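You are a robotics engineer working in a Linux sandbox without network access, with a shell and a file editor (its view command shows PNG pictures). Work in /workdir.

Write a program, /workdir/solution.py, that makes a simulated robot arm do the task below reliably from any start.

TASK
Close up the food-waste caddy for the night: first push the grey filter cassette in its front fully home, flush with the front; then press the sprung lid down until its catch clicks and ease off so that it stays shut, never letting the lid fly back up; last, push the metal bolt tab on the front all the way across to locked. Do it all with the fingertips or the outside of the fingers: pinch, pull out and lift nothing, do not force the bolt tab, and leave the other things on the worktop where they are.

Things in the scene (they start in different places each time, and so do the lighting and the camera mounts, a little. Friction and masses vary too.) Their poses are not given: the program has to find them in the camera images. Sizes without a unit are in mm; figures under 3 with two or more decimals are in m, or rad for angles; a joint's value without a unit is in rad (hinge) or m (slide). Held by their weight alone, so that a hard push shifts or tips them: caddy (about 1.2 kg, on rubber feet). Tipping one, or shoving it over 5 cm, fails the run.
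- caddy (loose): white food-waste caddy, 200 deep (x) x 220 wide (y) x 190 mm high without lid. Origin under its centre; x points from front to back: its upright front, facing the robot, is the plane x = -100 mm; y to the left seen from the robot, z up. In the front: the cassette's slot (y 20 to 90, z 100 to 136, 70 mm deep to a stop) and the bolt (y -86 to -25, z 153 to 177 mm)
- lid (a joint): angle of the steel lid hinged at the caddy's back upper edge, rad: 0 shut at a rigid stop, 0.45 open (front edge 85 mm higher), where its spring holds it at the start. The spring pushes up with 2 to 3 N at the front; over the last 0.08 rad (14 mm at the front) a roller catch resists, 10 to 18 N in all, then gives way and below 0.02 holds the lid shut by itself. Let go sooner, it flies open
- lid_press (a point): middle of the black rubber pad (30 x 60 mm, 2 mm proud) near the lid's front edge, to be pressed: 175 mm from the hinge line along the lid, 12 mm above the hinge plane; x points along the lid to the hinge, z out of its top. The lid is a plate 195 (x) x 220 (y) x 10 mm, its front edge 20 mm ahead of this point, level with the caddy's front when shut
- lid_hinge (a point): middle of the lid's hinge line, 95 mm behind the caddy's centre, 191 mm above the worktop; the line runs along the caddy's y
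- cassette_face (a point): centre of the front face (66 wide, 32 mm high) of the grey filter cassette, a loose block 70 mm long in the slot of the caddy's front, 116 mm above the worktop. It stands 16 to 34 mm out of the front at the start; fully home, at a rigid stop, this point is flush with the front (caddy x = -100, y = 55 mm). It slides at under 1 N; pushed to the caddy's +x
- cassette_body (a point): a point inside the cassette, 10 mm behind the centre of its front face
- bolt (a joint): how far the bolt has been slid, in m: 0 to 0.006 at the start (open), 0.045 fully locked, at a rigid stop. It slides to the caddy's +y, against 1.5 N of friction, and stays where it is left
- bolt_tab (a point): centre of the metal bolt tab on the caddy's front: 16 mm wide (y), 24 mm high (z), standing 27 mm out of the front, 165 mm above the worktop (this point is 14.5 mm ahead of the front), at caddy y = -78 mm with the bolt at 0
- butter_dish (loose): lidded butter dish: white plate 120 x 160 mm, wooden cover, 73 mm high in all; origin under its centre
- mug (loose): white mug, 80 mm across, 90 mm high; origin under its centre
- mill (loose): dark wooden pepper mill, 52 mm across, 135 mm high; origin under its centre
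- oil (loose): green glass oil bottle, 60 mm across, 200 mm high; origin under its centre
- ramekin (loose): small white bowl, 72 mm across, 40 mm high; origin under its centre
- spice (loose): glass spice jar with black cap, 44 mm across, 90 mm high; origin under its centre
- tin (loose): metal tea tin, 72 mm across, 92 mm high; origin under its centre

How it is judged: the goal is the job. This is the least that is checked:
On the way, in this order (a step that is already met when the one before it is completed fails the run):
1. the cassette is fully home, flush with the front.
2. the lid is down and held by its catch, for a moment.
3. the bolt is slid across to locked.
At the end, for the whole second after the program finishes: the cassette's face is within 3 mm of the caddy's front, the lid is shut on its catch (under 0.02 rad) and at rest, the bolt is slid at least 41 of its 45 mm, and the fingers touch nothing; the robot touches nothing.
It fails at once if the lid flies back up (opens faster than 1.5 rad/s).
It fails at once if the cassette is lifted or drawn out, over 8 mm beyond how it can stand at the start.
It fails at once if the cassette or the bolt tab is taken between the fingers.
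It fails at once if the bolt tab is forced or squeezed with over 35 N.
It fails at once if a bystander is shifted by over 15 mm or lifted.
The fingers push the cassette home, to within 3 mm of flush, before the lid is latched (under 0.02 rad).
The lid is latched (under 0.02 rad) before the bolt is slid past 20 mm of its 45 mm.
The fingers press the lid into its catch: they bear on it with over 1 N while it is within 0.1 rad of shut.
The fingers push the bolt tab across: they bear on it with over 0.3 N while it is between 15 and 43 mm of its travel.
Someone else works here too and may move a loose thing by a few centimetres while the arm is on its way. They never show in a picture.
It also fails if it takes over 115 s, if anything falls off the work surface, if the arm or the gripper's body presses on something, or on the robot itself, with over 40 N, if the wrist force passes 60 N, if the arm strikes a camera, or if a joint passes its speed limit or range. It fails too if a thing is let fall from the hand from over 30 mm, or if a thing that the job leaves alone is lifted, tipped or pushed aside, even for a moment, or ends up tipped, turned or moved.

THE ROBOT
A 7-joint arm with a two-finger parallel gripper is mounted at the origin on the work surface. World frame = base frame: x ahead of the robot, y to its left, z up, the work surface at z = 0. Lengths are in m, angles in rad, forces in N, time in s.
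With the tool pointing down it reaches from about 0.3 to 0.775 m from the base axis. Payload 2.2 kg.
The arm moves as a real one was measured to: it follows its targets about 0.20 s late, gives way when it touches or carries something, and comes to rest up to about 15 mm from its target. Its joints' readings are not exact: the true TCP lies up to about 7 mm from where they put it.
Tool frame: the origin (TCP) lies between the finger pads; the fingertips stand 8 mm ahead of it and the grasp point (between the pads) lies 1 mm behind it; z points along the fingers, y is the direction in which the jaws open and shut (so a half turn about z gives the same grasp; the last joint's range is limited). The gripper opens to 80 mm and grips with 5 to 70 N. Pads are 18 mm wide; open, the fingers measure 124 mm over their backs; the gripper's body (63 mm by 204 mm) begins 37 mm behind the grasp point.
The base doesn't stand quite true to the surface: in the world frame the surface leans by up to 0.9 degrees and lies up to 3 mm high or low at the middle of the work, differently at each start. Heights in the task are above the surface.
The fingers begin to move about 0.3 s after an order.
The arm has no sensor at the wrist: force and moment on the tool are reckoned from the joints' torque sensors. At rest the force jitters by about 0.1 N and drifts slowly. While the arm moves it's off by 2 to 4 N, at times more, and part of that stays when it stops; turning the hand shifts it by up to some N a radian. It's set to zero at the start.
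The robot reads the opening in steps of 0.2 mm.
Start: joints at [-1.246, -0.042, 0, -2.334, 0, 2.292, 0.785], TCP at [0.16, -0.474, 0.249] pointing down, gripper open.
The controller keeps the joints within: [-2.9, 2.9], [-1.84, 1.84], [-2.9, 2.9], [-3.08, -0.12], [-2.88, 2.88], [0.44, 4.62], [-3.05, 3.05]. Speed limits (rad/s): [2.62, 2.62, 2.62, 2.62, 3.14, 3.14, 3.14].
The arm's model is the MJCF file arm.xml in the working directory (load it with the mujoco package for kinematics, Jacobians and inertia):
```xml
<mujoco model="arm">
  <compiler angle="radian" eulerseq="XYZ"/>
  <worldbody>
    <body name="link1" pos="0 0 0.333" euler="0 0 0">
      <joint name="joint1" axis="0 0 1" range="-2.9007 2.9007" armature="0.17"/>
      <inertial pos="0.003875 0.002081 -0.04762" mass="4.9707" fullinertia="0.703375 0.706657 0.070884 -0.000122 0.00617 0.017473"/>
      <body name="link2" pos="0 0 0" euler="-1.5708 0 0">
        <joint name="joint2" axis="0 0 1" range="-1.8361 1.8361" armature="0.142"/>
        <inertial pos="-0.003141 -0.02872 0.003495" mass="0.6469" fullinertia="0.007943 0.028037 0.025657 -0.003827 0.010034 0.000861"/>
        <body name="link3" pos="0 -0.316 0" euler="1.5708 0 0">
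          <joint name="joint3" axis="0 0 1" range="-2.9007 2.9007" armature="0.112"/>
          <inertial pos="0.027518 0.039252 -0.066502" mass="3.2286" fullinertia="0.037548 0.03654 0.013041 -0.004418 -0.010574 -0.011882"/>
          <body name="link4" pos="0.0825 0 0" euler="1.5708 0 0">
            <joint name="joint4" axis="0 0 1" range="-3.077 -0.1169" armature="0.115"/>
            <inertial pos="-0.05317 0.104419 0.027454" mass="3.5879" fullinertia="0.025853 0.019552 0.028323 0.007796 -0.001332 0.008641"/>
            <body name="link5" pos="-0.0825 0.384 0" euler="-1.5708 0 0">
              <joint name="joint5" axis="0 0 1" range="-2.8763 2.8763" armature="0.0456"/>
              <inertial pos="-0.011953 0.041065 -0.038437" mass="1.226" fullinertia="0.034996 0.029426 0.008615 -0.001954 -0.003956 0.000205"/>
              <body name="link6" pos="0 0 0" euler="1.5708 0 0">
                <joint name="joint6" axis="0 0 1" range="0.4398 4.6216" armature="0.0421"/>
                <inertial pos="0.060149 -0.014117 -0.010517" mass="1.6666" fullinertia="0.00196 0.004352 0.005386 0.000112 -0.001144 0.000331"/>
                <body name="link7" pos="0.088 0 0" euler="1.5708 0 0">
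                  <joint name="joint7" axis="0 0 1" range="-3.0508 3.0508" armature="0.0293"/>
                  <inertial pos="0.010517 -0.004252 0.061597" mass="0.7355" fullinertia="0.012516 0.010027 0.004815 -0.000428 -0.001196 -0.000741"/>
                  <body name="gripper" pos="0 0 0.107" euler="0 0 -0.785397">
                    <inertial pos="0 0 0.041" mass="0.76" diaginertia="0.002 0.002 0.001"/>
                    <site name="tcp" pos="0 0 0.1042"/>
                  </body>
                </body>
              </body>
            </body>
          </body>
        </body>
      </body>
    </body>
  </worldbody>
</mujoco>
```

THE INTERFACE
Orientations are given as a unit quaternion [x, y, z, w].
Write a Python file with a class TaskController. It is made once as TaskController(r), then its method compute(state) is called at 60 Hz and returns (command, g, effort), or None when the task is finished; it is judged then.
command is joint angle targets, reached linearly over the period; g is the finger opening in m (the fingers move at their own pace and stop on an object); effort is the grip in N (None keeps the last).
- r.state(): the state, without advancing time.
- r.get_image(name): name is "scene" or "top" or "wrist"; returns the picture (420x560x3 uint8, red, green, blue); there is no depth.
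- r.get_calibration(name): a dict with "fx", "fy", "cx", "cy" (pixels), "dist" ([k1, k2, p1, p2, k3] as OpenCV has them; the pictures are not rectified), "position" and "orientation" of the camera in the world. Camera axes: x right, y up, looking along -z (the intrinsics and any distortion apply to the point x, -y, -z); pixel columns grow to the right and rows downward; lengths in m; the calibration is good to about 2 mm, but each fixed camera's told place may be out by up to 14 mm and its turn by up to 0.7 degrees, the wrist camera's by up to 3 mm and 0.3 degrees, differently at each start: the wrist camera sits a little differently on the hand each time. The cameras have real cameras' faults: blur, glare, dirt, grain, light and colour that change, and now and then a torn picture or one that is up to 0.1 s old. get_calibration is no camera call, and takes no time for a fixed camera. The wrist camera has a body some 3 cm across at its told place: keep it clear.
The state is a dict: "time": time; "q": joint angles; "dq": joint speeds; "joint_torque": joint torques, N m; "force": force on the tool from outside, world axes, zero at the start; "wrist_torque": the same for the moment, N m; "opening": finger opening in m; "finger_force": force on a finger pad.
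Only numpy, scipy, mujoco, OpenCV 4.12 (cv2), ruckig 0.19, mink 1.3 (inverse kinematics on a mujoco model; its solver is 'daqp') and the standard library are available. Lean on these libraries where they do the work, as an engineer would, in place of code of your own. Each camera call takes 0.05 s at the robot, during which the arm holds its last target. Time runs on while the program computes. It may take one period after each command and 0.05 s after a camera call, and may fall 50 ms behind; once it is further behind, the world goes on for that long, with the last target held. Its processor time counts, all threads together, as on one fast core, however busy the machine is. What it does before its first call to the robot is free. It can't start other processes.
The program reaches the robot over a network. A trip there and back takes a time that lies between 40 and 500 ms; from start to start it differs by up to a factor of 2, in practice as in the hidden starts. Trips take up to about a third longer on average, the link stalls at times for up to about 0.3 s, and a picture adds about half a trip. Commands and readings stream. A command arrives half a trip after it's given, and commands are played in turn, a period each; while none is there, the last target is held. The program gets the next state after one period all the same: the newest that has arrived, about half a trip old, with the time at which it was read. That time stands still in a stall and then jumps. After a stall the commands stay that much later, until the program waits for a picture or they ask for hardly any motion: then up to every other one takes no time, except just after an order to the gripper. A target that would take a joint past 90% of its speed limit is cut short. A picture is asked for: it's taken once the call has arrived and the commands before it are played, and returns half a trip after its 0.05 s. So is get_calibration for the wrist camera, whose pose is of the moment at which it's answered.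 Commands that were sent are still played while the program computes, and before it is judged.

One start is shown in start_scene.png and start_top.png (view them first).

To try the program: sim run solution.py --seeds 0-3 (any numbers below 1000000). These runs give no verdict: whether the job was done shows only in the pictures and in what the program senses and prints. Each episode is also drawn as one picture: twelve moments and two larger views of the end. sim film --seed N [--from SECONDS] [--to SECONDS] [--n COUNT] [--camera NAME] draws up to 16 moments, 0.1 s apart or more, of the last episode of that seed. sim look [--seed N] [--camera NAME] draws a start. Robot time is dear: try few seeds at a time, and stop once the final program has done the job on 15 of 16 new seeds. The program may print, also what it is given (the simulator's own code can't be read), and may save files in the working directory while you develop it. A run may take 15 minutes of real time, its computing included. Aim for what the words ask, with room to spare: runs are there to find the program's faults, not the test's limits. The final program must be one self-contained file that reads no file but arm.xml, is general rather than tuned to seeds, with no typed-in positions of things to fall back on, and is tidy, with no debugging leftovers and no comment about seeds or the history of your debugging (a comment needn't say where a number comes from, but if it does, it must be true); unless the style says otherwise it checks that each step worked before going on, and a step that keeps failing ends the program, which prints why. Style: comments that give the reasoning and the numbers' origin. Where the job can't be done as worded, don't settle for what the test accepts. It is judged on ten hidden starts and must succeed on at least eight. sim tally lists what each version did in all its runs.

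View /workdir/start_scene.png

View /workdir/start_top.png

```bash
cd /workdir; ls -la; sim --help; sim run --help; sim look --help; sim film --help; nproc; python -V
```

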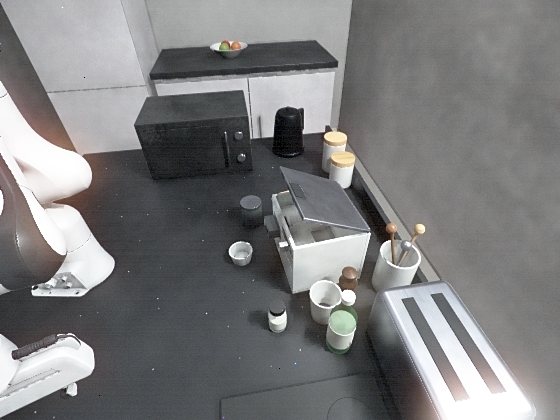

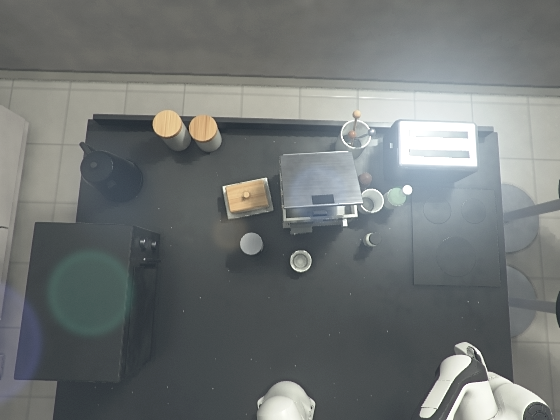

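```text
total 620
drwxr-xr-x  3 agent agent   4096 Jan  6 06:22 .
drwxr-xr-x 23 root  root    4096 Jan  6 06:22 ..
-rw-r--r--  1 agent agent   2538 Jan  1  1970 arm.xml
drwxr-xr-x  2 agent agent   4096 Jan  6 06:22 pics
-rw-r--r--  1 agent agent 348230 Jan  1  1970 start_scene.png
-rw-r--r--  1 agent agent 265453 Jan  1  1970 start_top.png
usage: sim [-h] {run,look,film,tally} ...

positional arguments:
  {run,look,film,tally}

options:
  -h, --help            show this help message and exit
usage: sim run [-h] [--seeds SEEDS] [--film] program

positional arguments:
  program

options:
  -h, --help     show this help message and exit
  --seeds SEEDS
  --film
usage: sim look [-h] [--seed SEED] [--camera CAMERA]

options:
  -h, --help       show this help message and exit
  --seed SEED
  --camera CAMERA
usage: sim film [-h] [--seed SEED] [--from START] [--to STOP] [--n N]
                [--camera CAMERA]

options:
  -h, --help       show this help message and exit
  --seed SEED
  --from START
  --to STOP
  --n N
  --camera CAMERA
4
Python 3.13.15
```

```bash
cd /workdir; for s in 0 1 2 3 4 5; do for c in top scene; do sim look --seed $s --camera $c; done; done; sim look --seed 0 --camera wrist; ls pics; sim tally
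```

```text
picture: /workdir/pics/look_1.png
picture: /workdir/pics/look_2.png
picture: /workdir/pics/look_3.png
picture: /workdir/pics/look_4.png
picture: /workdir/pics/look_5.png
picture: /workdir/pics/look_6.png
picture: /workdir/pics/look_7.png
picture: /workdir/pics/look_8.png
picture: /workdir/pics/look_9.png
picture: /workdir/pics/look_10.png
picture: /workdir/pics/look_11.png
picture: /workdir/pics/look_12.png
picture: /workdir/pics/look_13.png
look_1.png
look_10.png
look_11.png
look_12.png
look_13.png
look_2.png
look_3.png
look_4.png
look_5.png
look_6.png
look_7.png
look_8.png
look_9.png
no runs yet
```

```bash
cd /workdir; python -c "
import cv2,numpy as np
im=[cv2.imread(f'pics/look_{i}.png') for i in range(1,14)]
print([i.shape for i in im])
t=im[0:12:2];s=im[1:12:2]
cv2.imwrite('/tmp/t.png',np.vstack([np.hstack(t[:3]),np.hstack(t[3:])]))
cv2.imwrite('/tmp/s.png',np.vstack([np.hstack(s[:3]),np.hstack(s[3:])]))
"
```

View /tmp/t.png

View /tmp/s.png

View /workdir/pics/look_13.png

```text
[(420, 560, 3), (420, 560, 3), (420, 560, 3), (420, 560, 3), (420, 560, 3), (420, 560, 3), (420, 560, 3), (420, 560, 3), (420, 560, 3), (420, 560, 3), (420, 560, 3), (420, 560, 3), (420, 560, 3)]
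```

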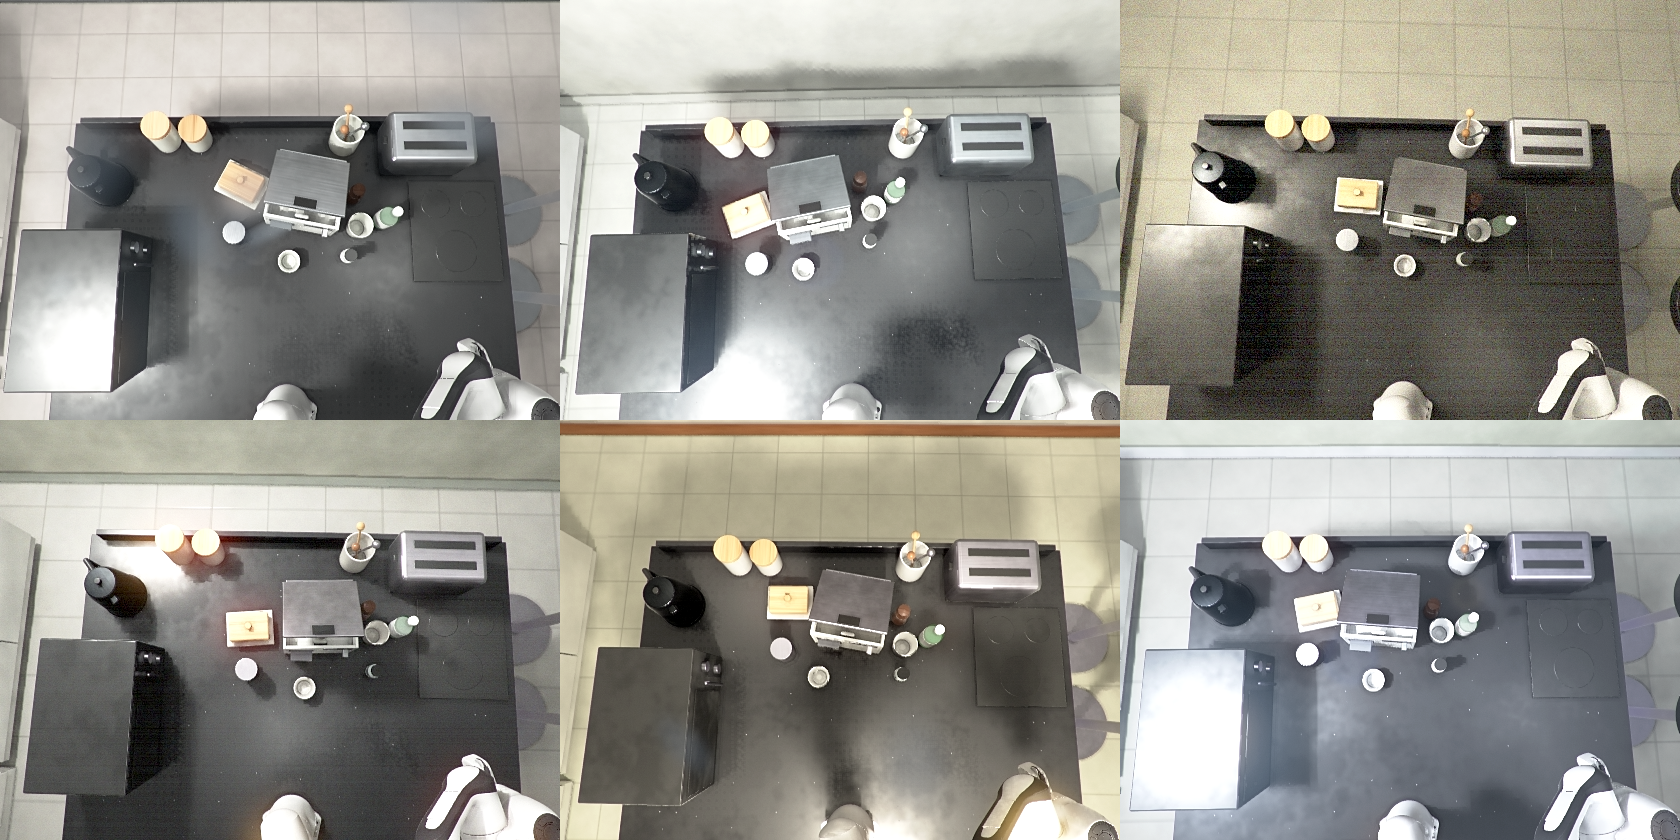

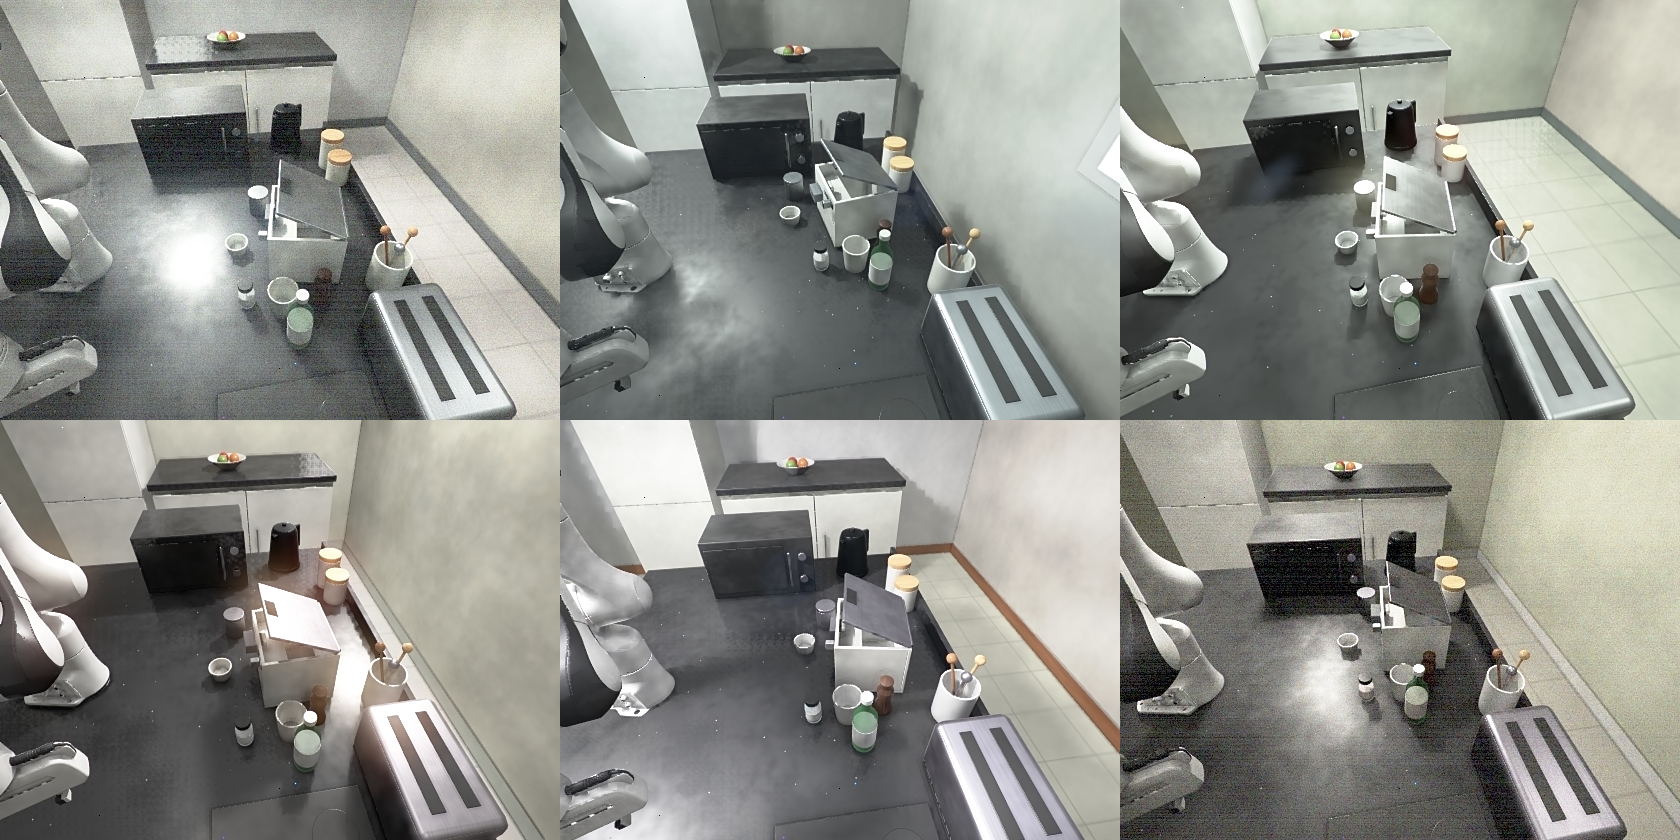

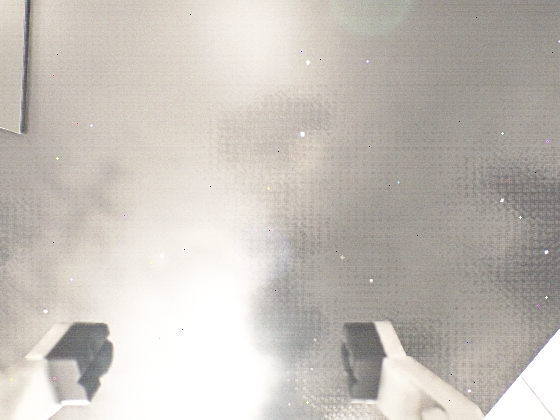

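```bash
cd /workdir; mkdir -p dev; cat > dev/p0.py <<'E'
import numpy as np, pickle, mujoco
class TaskController:
    def __init__(s,r):
        s.r=r
        st=r.state(); print(st)
        out={'st':st}
        for n in ('scene','top','wrist'):
            c=r.get_calibration(n); print(n,c); out[n]=(r.get_image(n),c)
            print(r.state()['time'])
        pickle.dump(out,open('dev/p0.pkl','wb'))
    def compute(s,st): return None
E
sim run dev/p0.py --seeds 0; ls dev pics
python -c "
import pickle,mujoco,numpy as np
from scipy.spatial.transform import Rotation as R
o=pickle.load(open('dev/p0.pkl','rb'))
m=mujoco.MjModel.from_xml_path('arm.xml');d=mujoco.MjData(m);d.qpos[:]=o['st']['q'];mujoco.mj_forward(m,d)
p=d.site_xpos[0];T=d.site_xmat[0].reshape(3,3);c=o['wrist'][1]
print(p,T);print(T.T@(c['position']-p));print(T.T@R.from_quat(c['orientation']).as_matrix())
"
```

```text
seed 0: ran (4.2 s)
  peaks (forces smoothed over 0.04 s; joint_speed as a share of its limit): {'wrist_N': 0.06, 'joint_speed': 0.0}
  printed:
    {'time': 0.0, 'q': array([-1.24610534e+00, -4.17420301e-02,  6.05384359e-04, -2.33382898e+00,
           -1.63209283e-07,  2.29240290e+00,  7.85410499e-01]), 'dq': array([-0.00339697, -0.00103068, -0.0026444 ,  0.00094796,  0.00196706,
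            0.00518198,  0.00031433]), 'joint_torque': array([-1.42724875e-01, -2.64488595e+01, -1.69497574e-01,  2.07485362e+01,
            4.73011924e-01,  2.26946304e+00,  1.08982717e-03]), 'force': array([0., 0., 0.]), 'wrist_torque': array([-0.0040308 , -0.00260727, -0.00606297]), 'finger_force': 0.0, 'opening': 0.080472}
    scene {'fx': 305.08333333333337, 'fy': 305.08333333333337, 'cx': 279.7916666666667, 'cy': 209.79166666666666, 'dist': array([0., 0., 0., 0., 0.]), 'position': array([ 0.49042602, -0.6727097 ,  0.7684709 ]), 'orientation': array([ 0.40602434, -0.02975529, -0.07715679,  0.91011301])}
    0.5583
    top {'fx': 378.0991666666667, 'fy': 377.6208333333334, 'cx': 283.57166666666666, 'cy': 209.75083333333333, 'dist': array([-0.0562 ,  0.06441,  0.0006 ,  0.00081, -0.02084]), 'position': array([4.34056564e-01, 1.09785289e-03, 1.26984258e+00]), 'orientation': array([-0.05891296,  0.05462431,  0.7095882 , -0.70002145])}
    1.3583
    wrist {'fx': 340.2, 'fy': 339.885, 'cx': 280.33125, 'cy': 211.2325, 'dist': array([-0.05332,  0.06138, -0.0001 ,  0.00027, -0.02009]), 'position': array([ 0.16818511, -0.5595458 ,  0.33393114]), 'orientation': array([ 0.03081911, -0.18928406,  0.96846115, -0.15907462])}
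    2.6583
1 run
dev:
p0.pkl
p0.py

pics:
look_1.png
look_10.png
look_11.png
look_12.png
look_13.png
look_2.png
look_3.png
look_4.png
look_5.png
look_6.png
look_7.png
look_8.png
look_9.png
[ 0.15984507 -0.4739234   0.24937288] [[ 3.19576718e-01 -9.47560401e-01  8.38721786e-05]
 [-9.47560353e-01 -3.19576728e-01 -3.05137595e-04]
 [ 3.15939898e-04  1.80409200e-05 -9.99999950e-01]]
[ 0.08382439  0.01946177 -0.08453143]
[[ 2.16847523e-04  9.26324541e-01  3.76726422e-01]
 [ 9.99999828e-01 -4.05988025e-04  4.22665297e-04]
 [ 5.44471653e-04  3.76726266e-01 -9.26324470e-01]]
```

```bash
cd /workdir; python -c "
import cv2,numpy as np,pickle
from scipy.spatial.transform import Rotation as R
im=[cv2.imread(f'pics/look_{i}.png') for i in range(1,14)]
t=[cv2.resize(i[130:270,230:380],None,fx=3.6,fy=3.6,interpolation=cv2.INTER_CUBIC) for i in im[0:12:2]]
cv2.imwrite('/tmp/t.png',np.vstack([np.hstack(t[:3]),np.hstack(t[3:])]))
o=pickle.load(open('dev/p0.pkl','rb'));c=o['top'][1]
Rc=R.from_quat(c['orientation']).as_matrix()
for (u,v,z) in [(265,220,.19),(338,231,.19),(289,261,.04),(233,232,.092),(349,256,.09),(360,224,.09),(398,212,.2)]:
  d=Rc@np.array([(u-c['cx'])/c['fx'],-(v-c['cy'])/c['fy'],-1]);print(c['position']+d*(z-c['position'][2])/d[2])
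"
```

View /tmp/t.png

```text
[0.57998502 0.06042589 0.19      ]
[ 0.54524676 -0.14855789  0.19      ]
[ 0.46568138 -0.00804442  0.04      ]
[0.55670566 0.16616272 0.092     ]
[ 0.47730888 -0.19363353  0.09      ]
[ 0.57666284 -0.23216088  0.09      ]
[ 0.59641422 -0.3204003   0.2       ]
```

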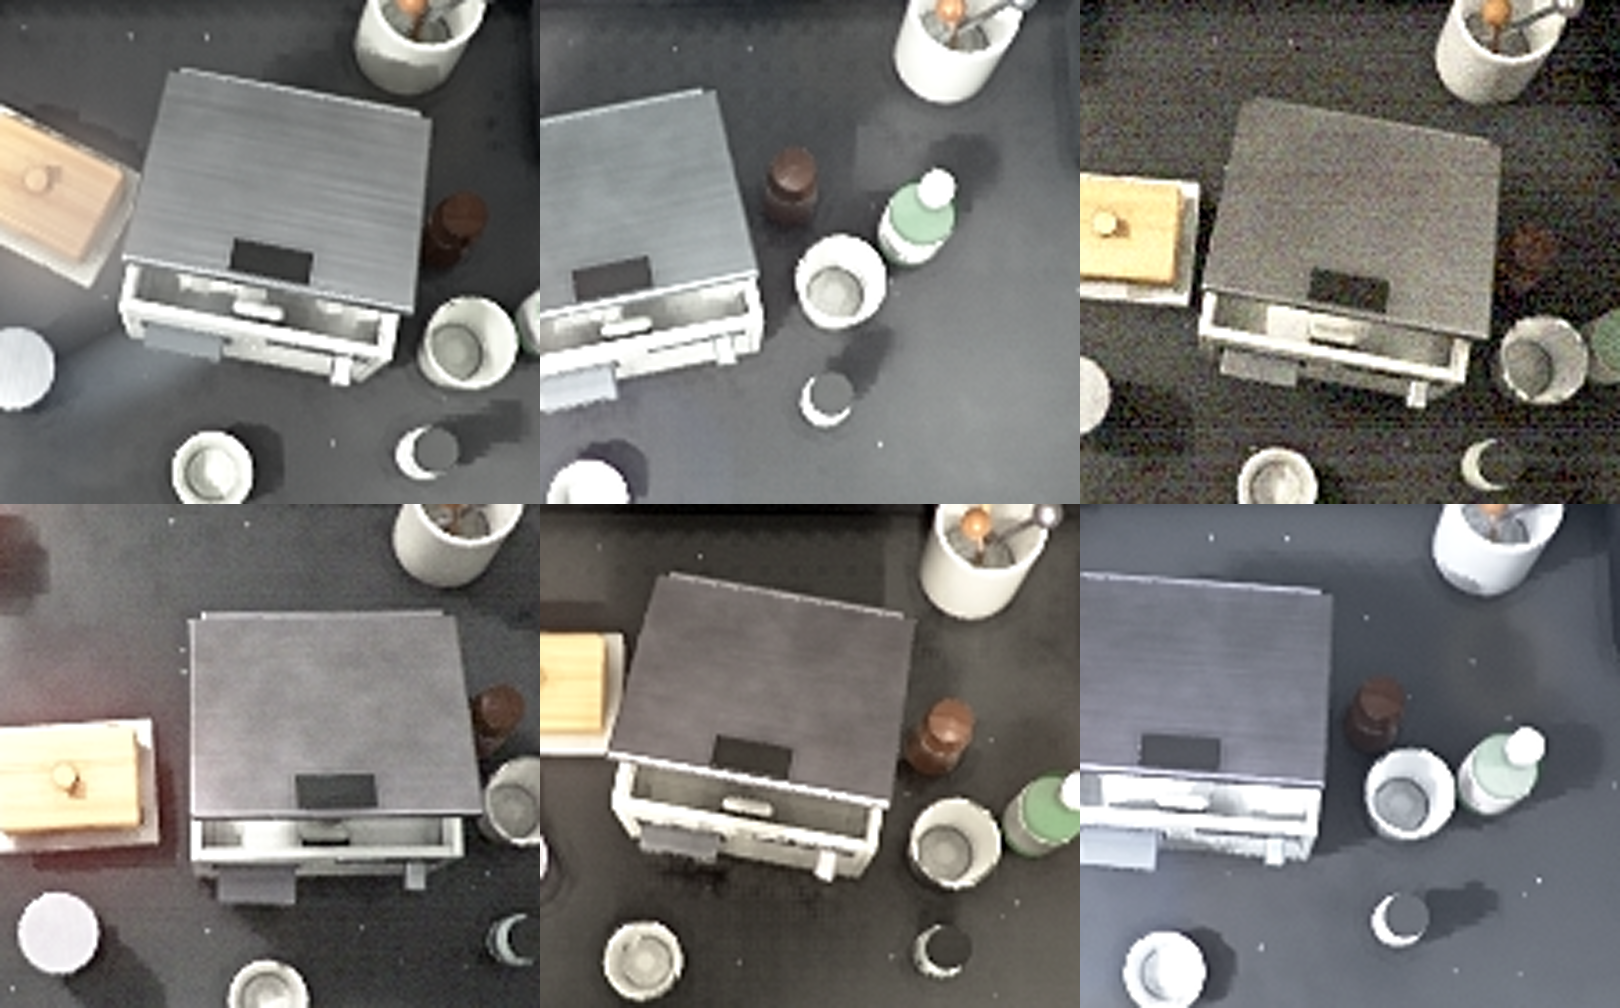

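```bash
cd /workdir; cat > dev/coarse.py <<'E'
import numpy as np, cv2, pickle, time
from scipy.spatial.transform import Rotation as Rot
class Cam:
    def __init__(s,c,p=None,R=None):
        s.c=c; s.p=np.array(c['position']) if p is None else p
        s.R=(Rot.from_quat(c['orientation']).as_matrix() if R is None else R)
    def proj(s,P):
        c=s.c;X=(P-s.p)@s.R; z=np.maximum(-X[...,2],1e-3);x=X[...,0]/z;y=-X[...,1]/z
        k1,k2,p1,p2,k3=c['dist'];r=np.minimum(x*x+y*y,1.5);f=1+r*(k1+r*(k2+r*k3))
        return np.stack([c['fx']*(x*f+2*p1*x*y+p2*(r+2*x*x))+c['cx'],c['fy']*(y*f+p1*(r+2*y*y)+2*p2*x*y)+c['cy']],-1)
def lid(s,y,h,a=.45): return [.095-s*np.cos(a)+h*np.sin(a),y,.191+s*np.sin(a)+h*np.cos(a)]
def loop(p): return [(p[i],p[(i+1)%len(p)]) for i in range(len(p))]
segs=loop([lid(0,-.11,.01),lid(.195,-.11,.01),lid(.195,.11,.01),lid(0,.11,.01)])+loop([lid(.16,-.03,.012),lid(.19,-.03,.012),lid(.19,.03,.012),lid(.16,.03,.012)])
segs+=[([-.1,-.11,0],[-.1,.11,0]),([-.092,-.1,.19],[-.092,.1,.19]),([-.1,-.11,0],[-.1,-.11,.19]),([-.1,.11,0],[-.1,.11,.19]),([-.1,-.11,.19],[-.06,-.11,.19]),([-.1,.11,.19],[-.06,.11,.19])]
segs=np.array(segs,float)
def samp(segs,step):
    P=[];D=[]
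    for a,b in segs:
        L=np.linalg.norm(b-a);n=max(3,int(L/step));t=(np.arange(n)+.5)/n
        P.append(a+t[:,None]*(b-a));D.append(np.tile((b-a)/L,(n,1)))
    return np.vstack(P),np.vstack(D)
def Rz(a): return Rot.from_euler('z',a).as_matrix()
def maps(im):
    g=np.log(cv2.GaussianBlur(cv2.cvtColor(im,cv2.COLOR_RGB2GRAY).astype(np.float32),(0,0),1.0)+25)
    gx=cv2.Sobel(g,-1,1,0)/8;gy=cv2.Sobel(g,-1,0,1)/8;m=np.hypot(gx,gy)+1e-9
    out=[]
    for k in range(12):
        a=k*np.pi/12;c=np.abs(gx*np.cos(a)+gy*np.sin(a))/m
        out.append(cv2.GaussianBlur(c**6*m/(m+.02),(0,0),.8))
    return np.array(out)
def search(im,cam):
    M=maps(im);P,D=samp(segs,.025)
    g=np.mgrid[.35:.85:.005,-.4:.4:.005].reshape(2,-1).T;G=np.c_[g,np.zeros(len(g))].astype(np.float32)
    res=[]
    for yaw in np.radians(np.arange(-36,37,3)):
        R=Rz(yaw);sc=np.zeros(len(G))
        for p,d in zip(P@R.T,D@R.T):
            uv=cam.proj(G+p);t=cam.proj(G+p+.005*d)-uv
            k=np.round((np.arctan2(t[:,1],t[:,0])+np.pi/2)/np.pi*12).astype(int)%12
            sc+=M[k,np.clip(np.round(uv[:,1]).astype(int),0,419),np.clip(np.round(uv[:,0]).astype(int),0,559)]
        res.append(sc/len(P))
    res=np.array(res);i,j=np.unravel_index(res.argmax(),res.shape)
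    far=np.linalg.norm(g-g[j],axis=1)>.04
    return np.array([*g[j],np.radians(-36+3*i)]),res.max(),res[:,far].max()
if __name__=='__main__':
    o=pickle.load(open('dev/p0.pkl','rb'));cam=Cam(o['top'][1]);out=[]
    for i in range(1,13,2):
        im=cv2.imread(f'pics/look_{i}.png')[...,::-1].copy();t=time.time();r=search(im,cam);print(r,time.time()-t)
E
python dev/coarse.py
```

```text
(array([ 0.67      , -0.06      , -0.20943951]), np.float64(0.6704690196155462), np.float64(0.3613892410295376)) 4.288980960845947
(array([0.66      , 0.11      , 0.20943951]), np.float64(0.685664521806019), np.float64(0.35990791184948895)) 3.9342503547668457
(array([ 0.65      , -0.06      , -0.20943951]), np.float64(0.6386516852377776), np.float64(0.39736274875724287)) 4.049374341964722
(array([ 0.655, -0.1  ,  0.   ]), np.float64(0.5899602365532306), np.float64(0.3656020823579816)) 4.184173345565796
(array([ 0.68      , -0.02      , -0.20943951]), np.float64(0.6909670103485996), np.float64(0.3791304109344241)) 5.294606447219849
(array([ 0.685     ,  0.075     , -0.05235988]), np.float64(0.6437250176630971), np.float64(0.38297173058914386)) 5.286888122558594
```

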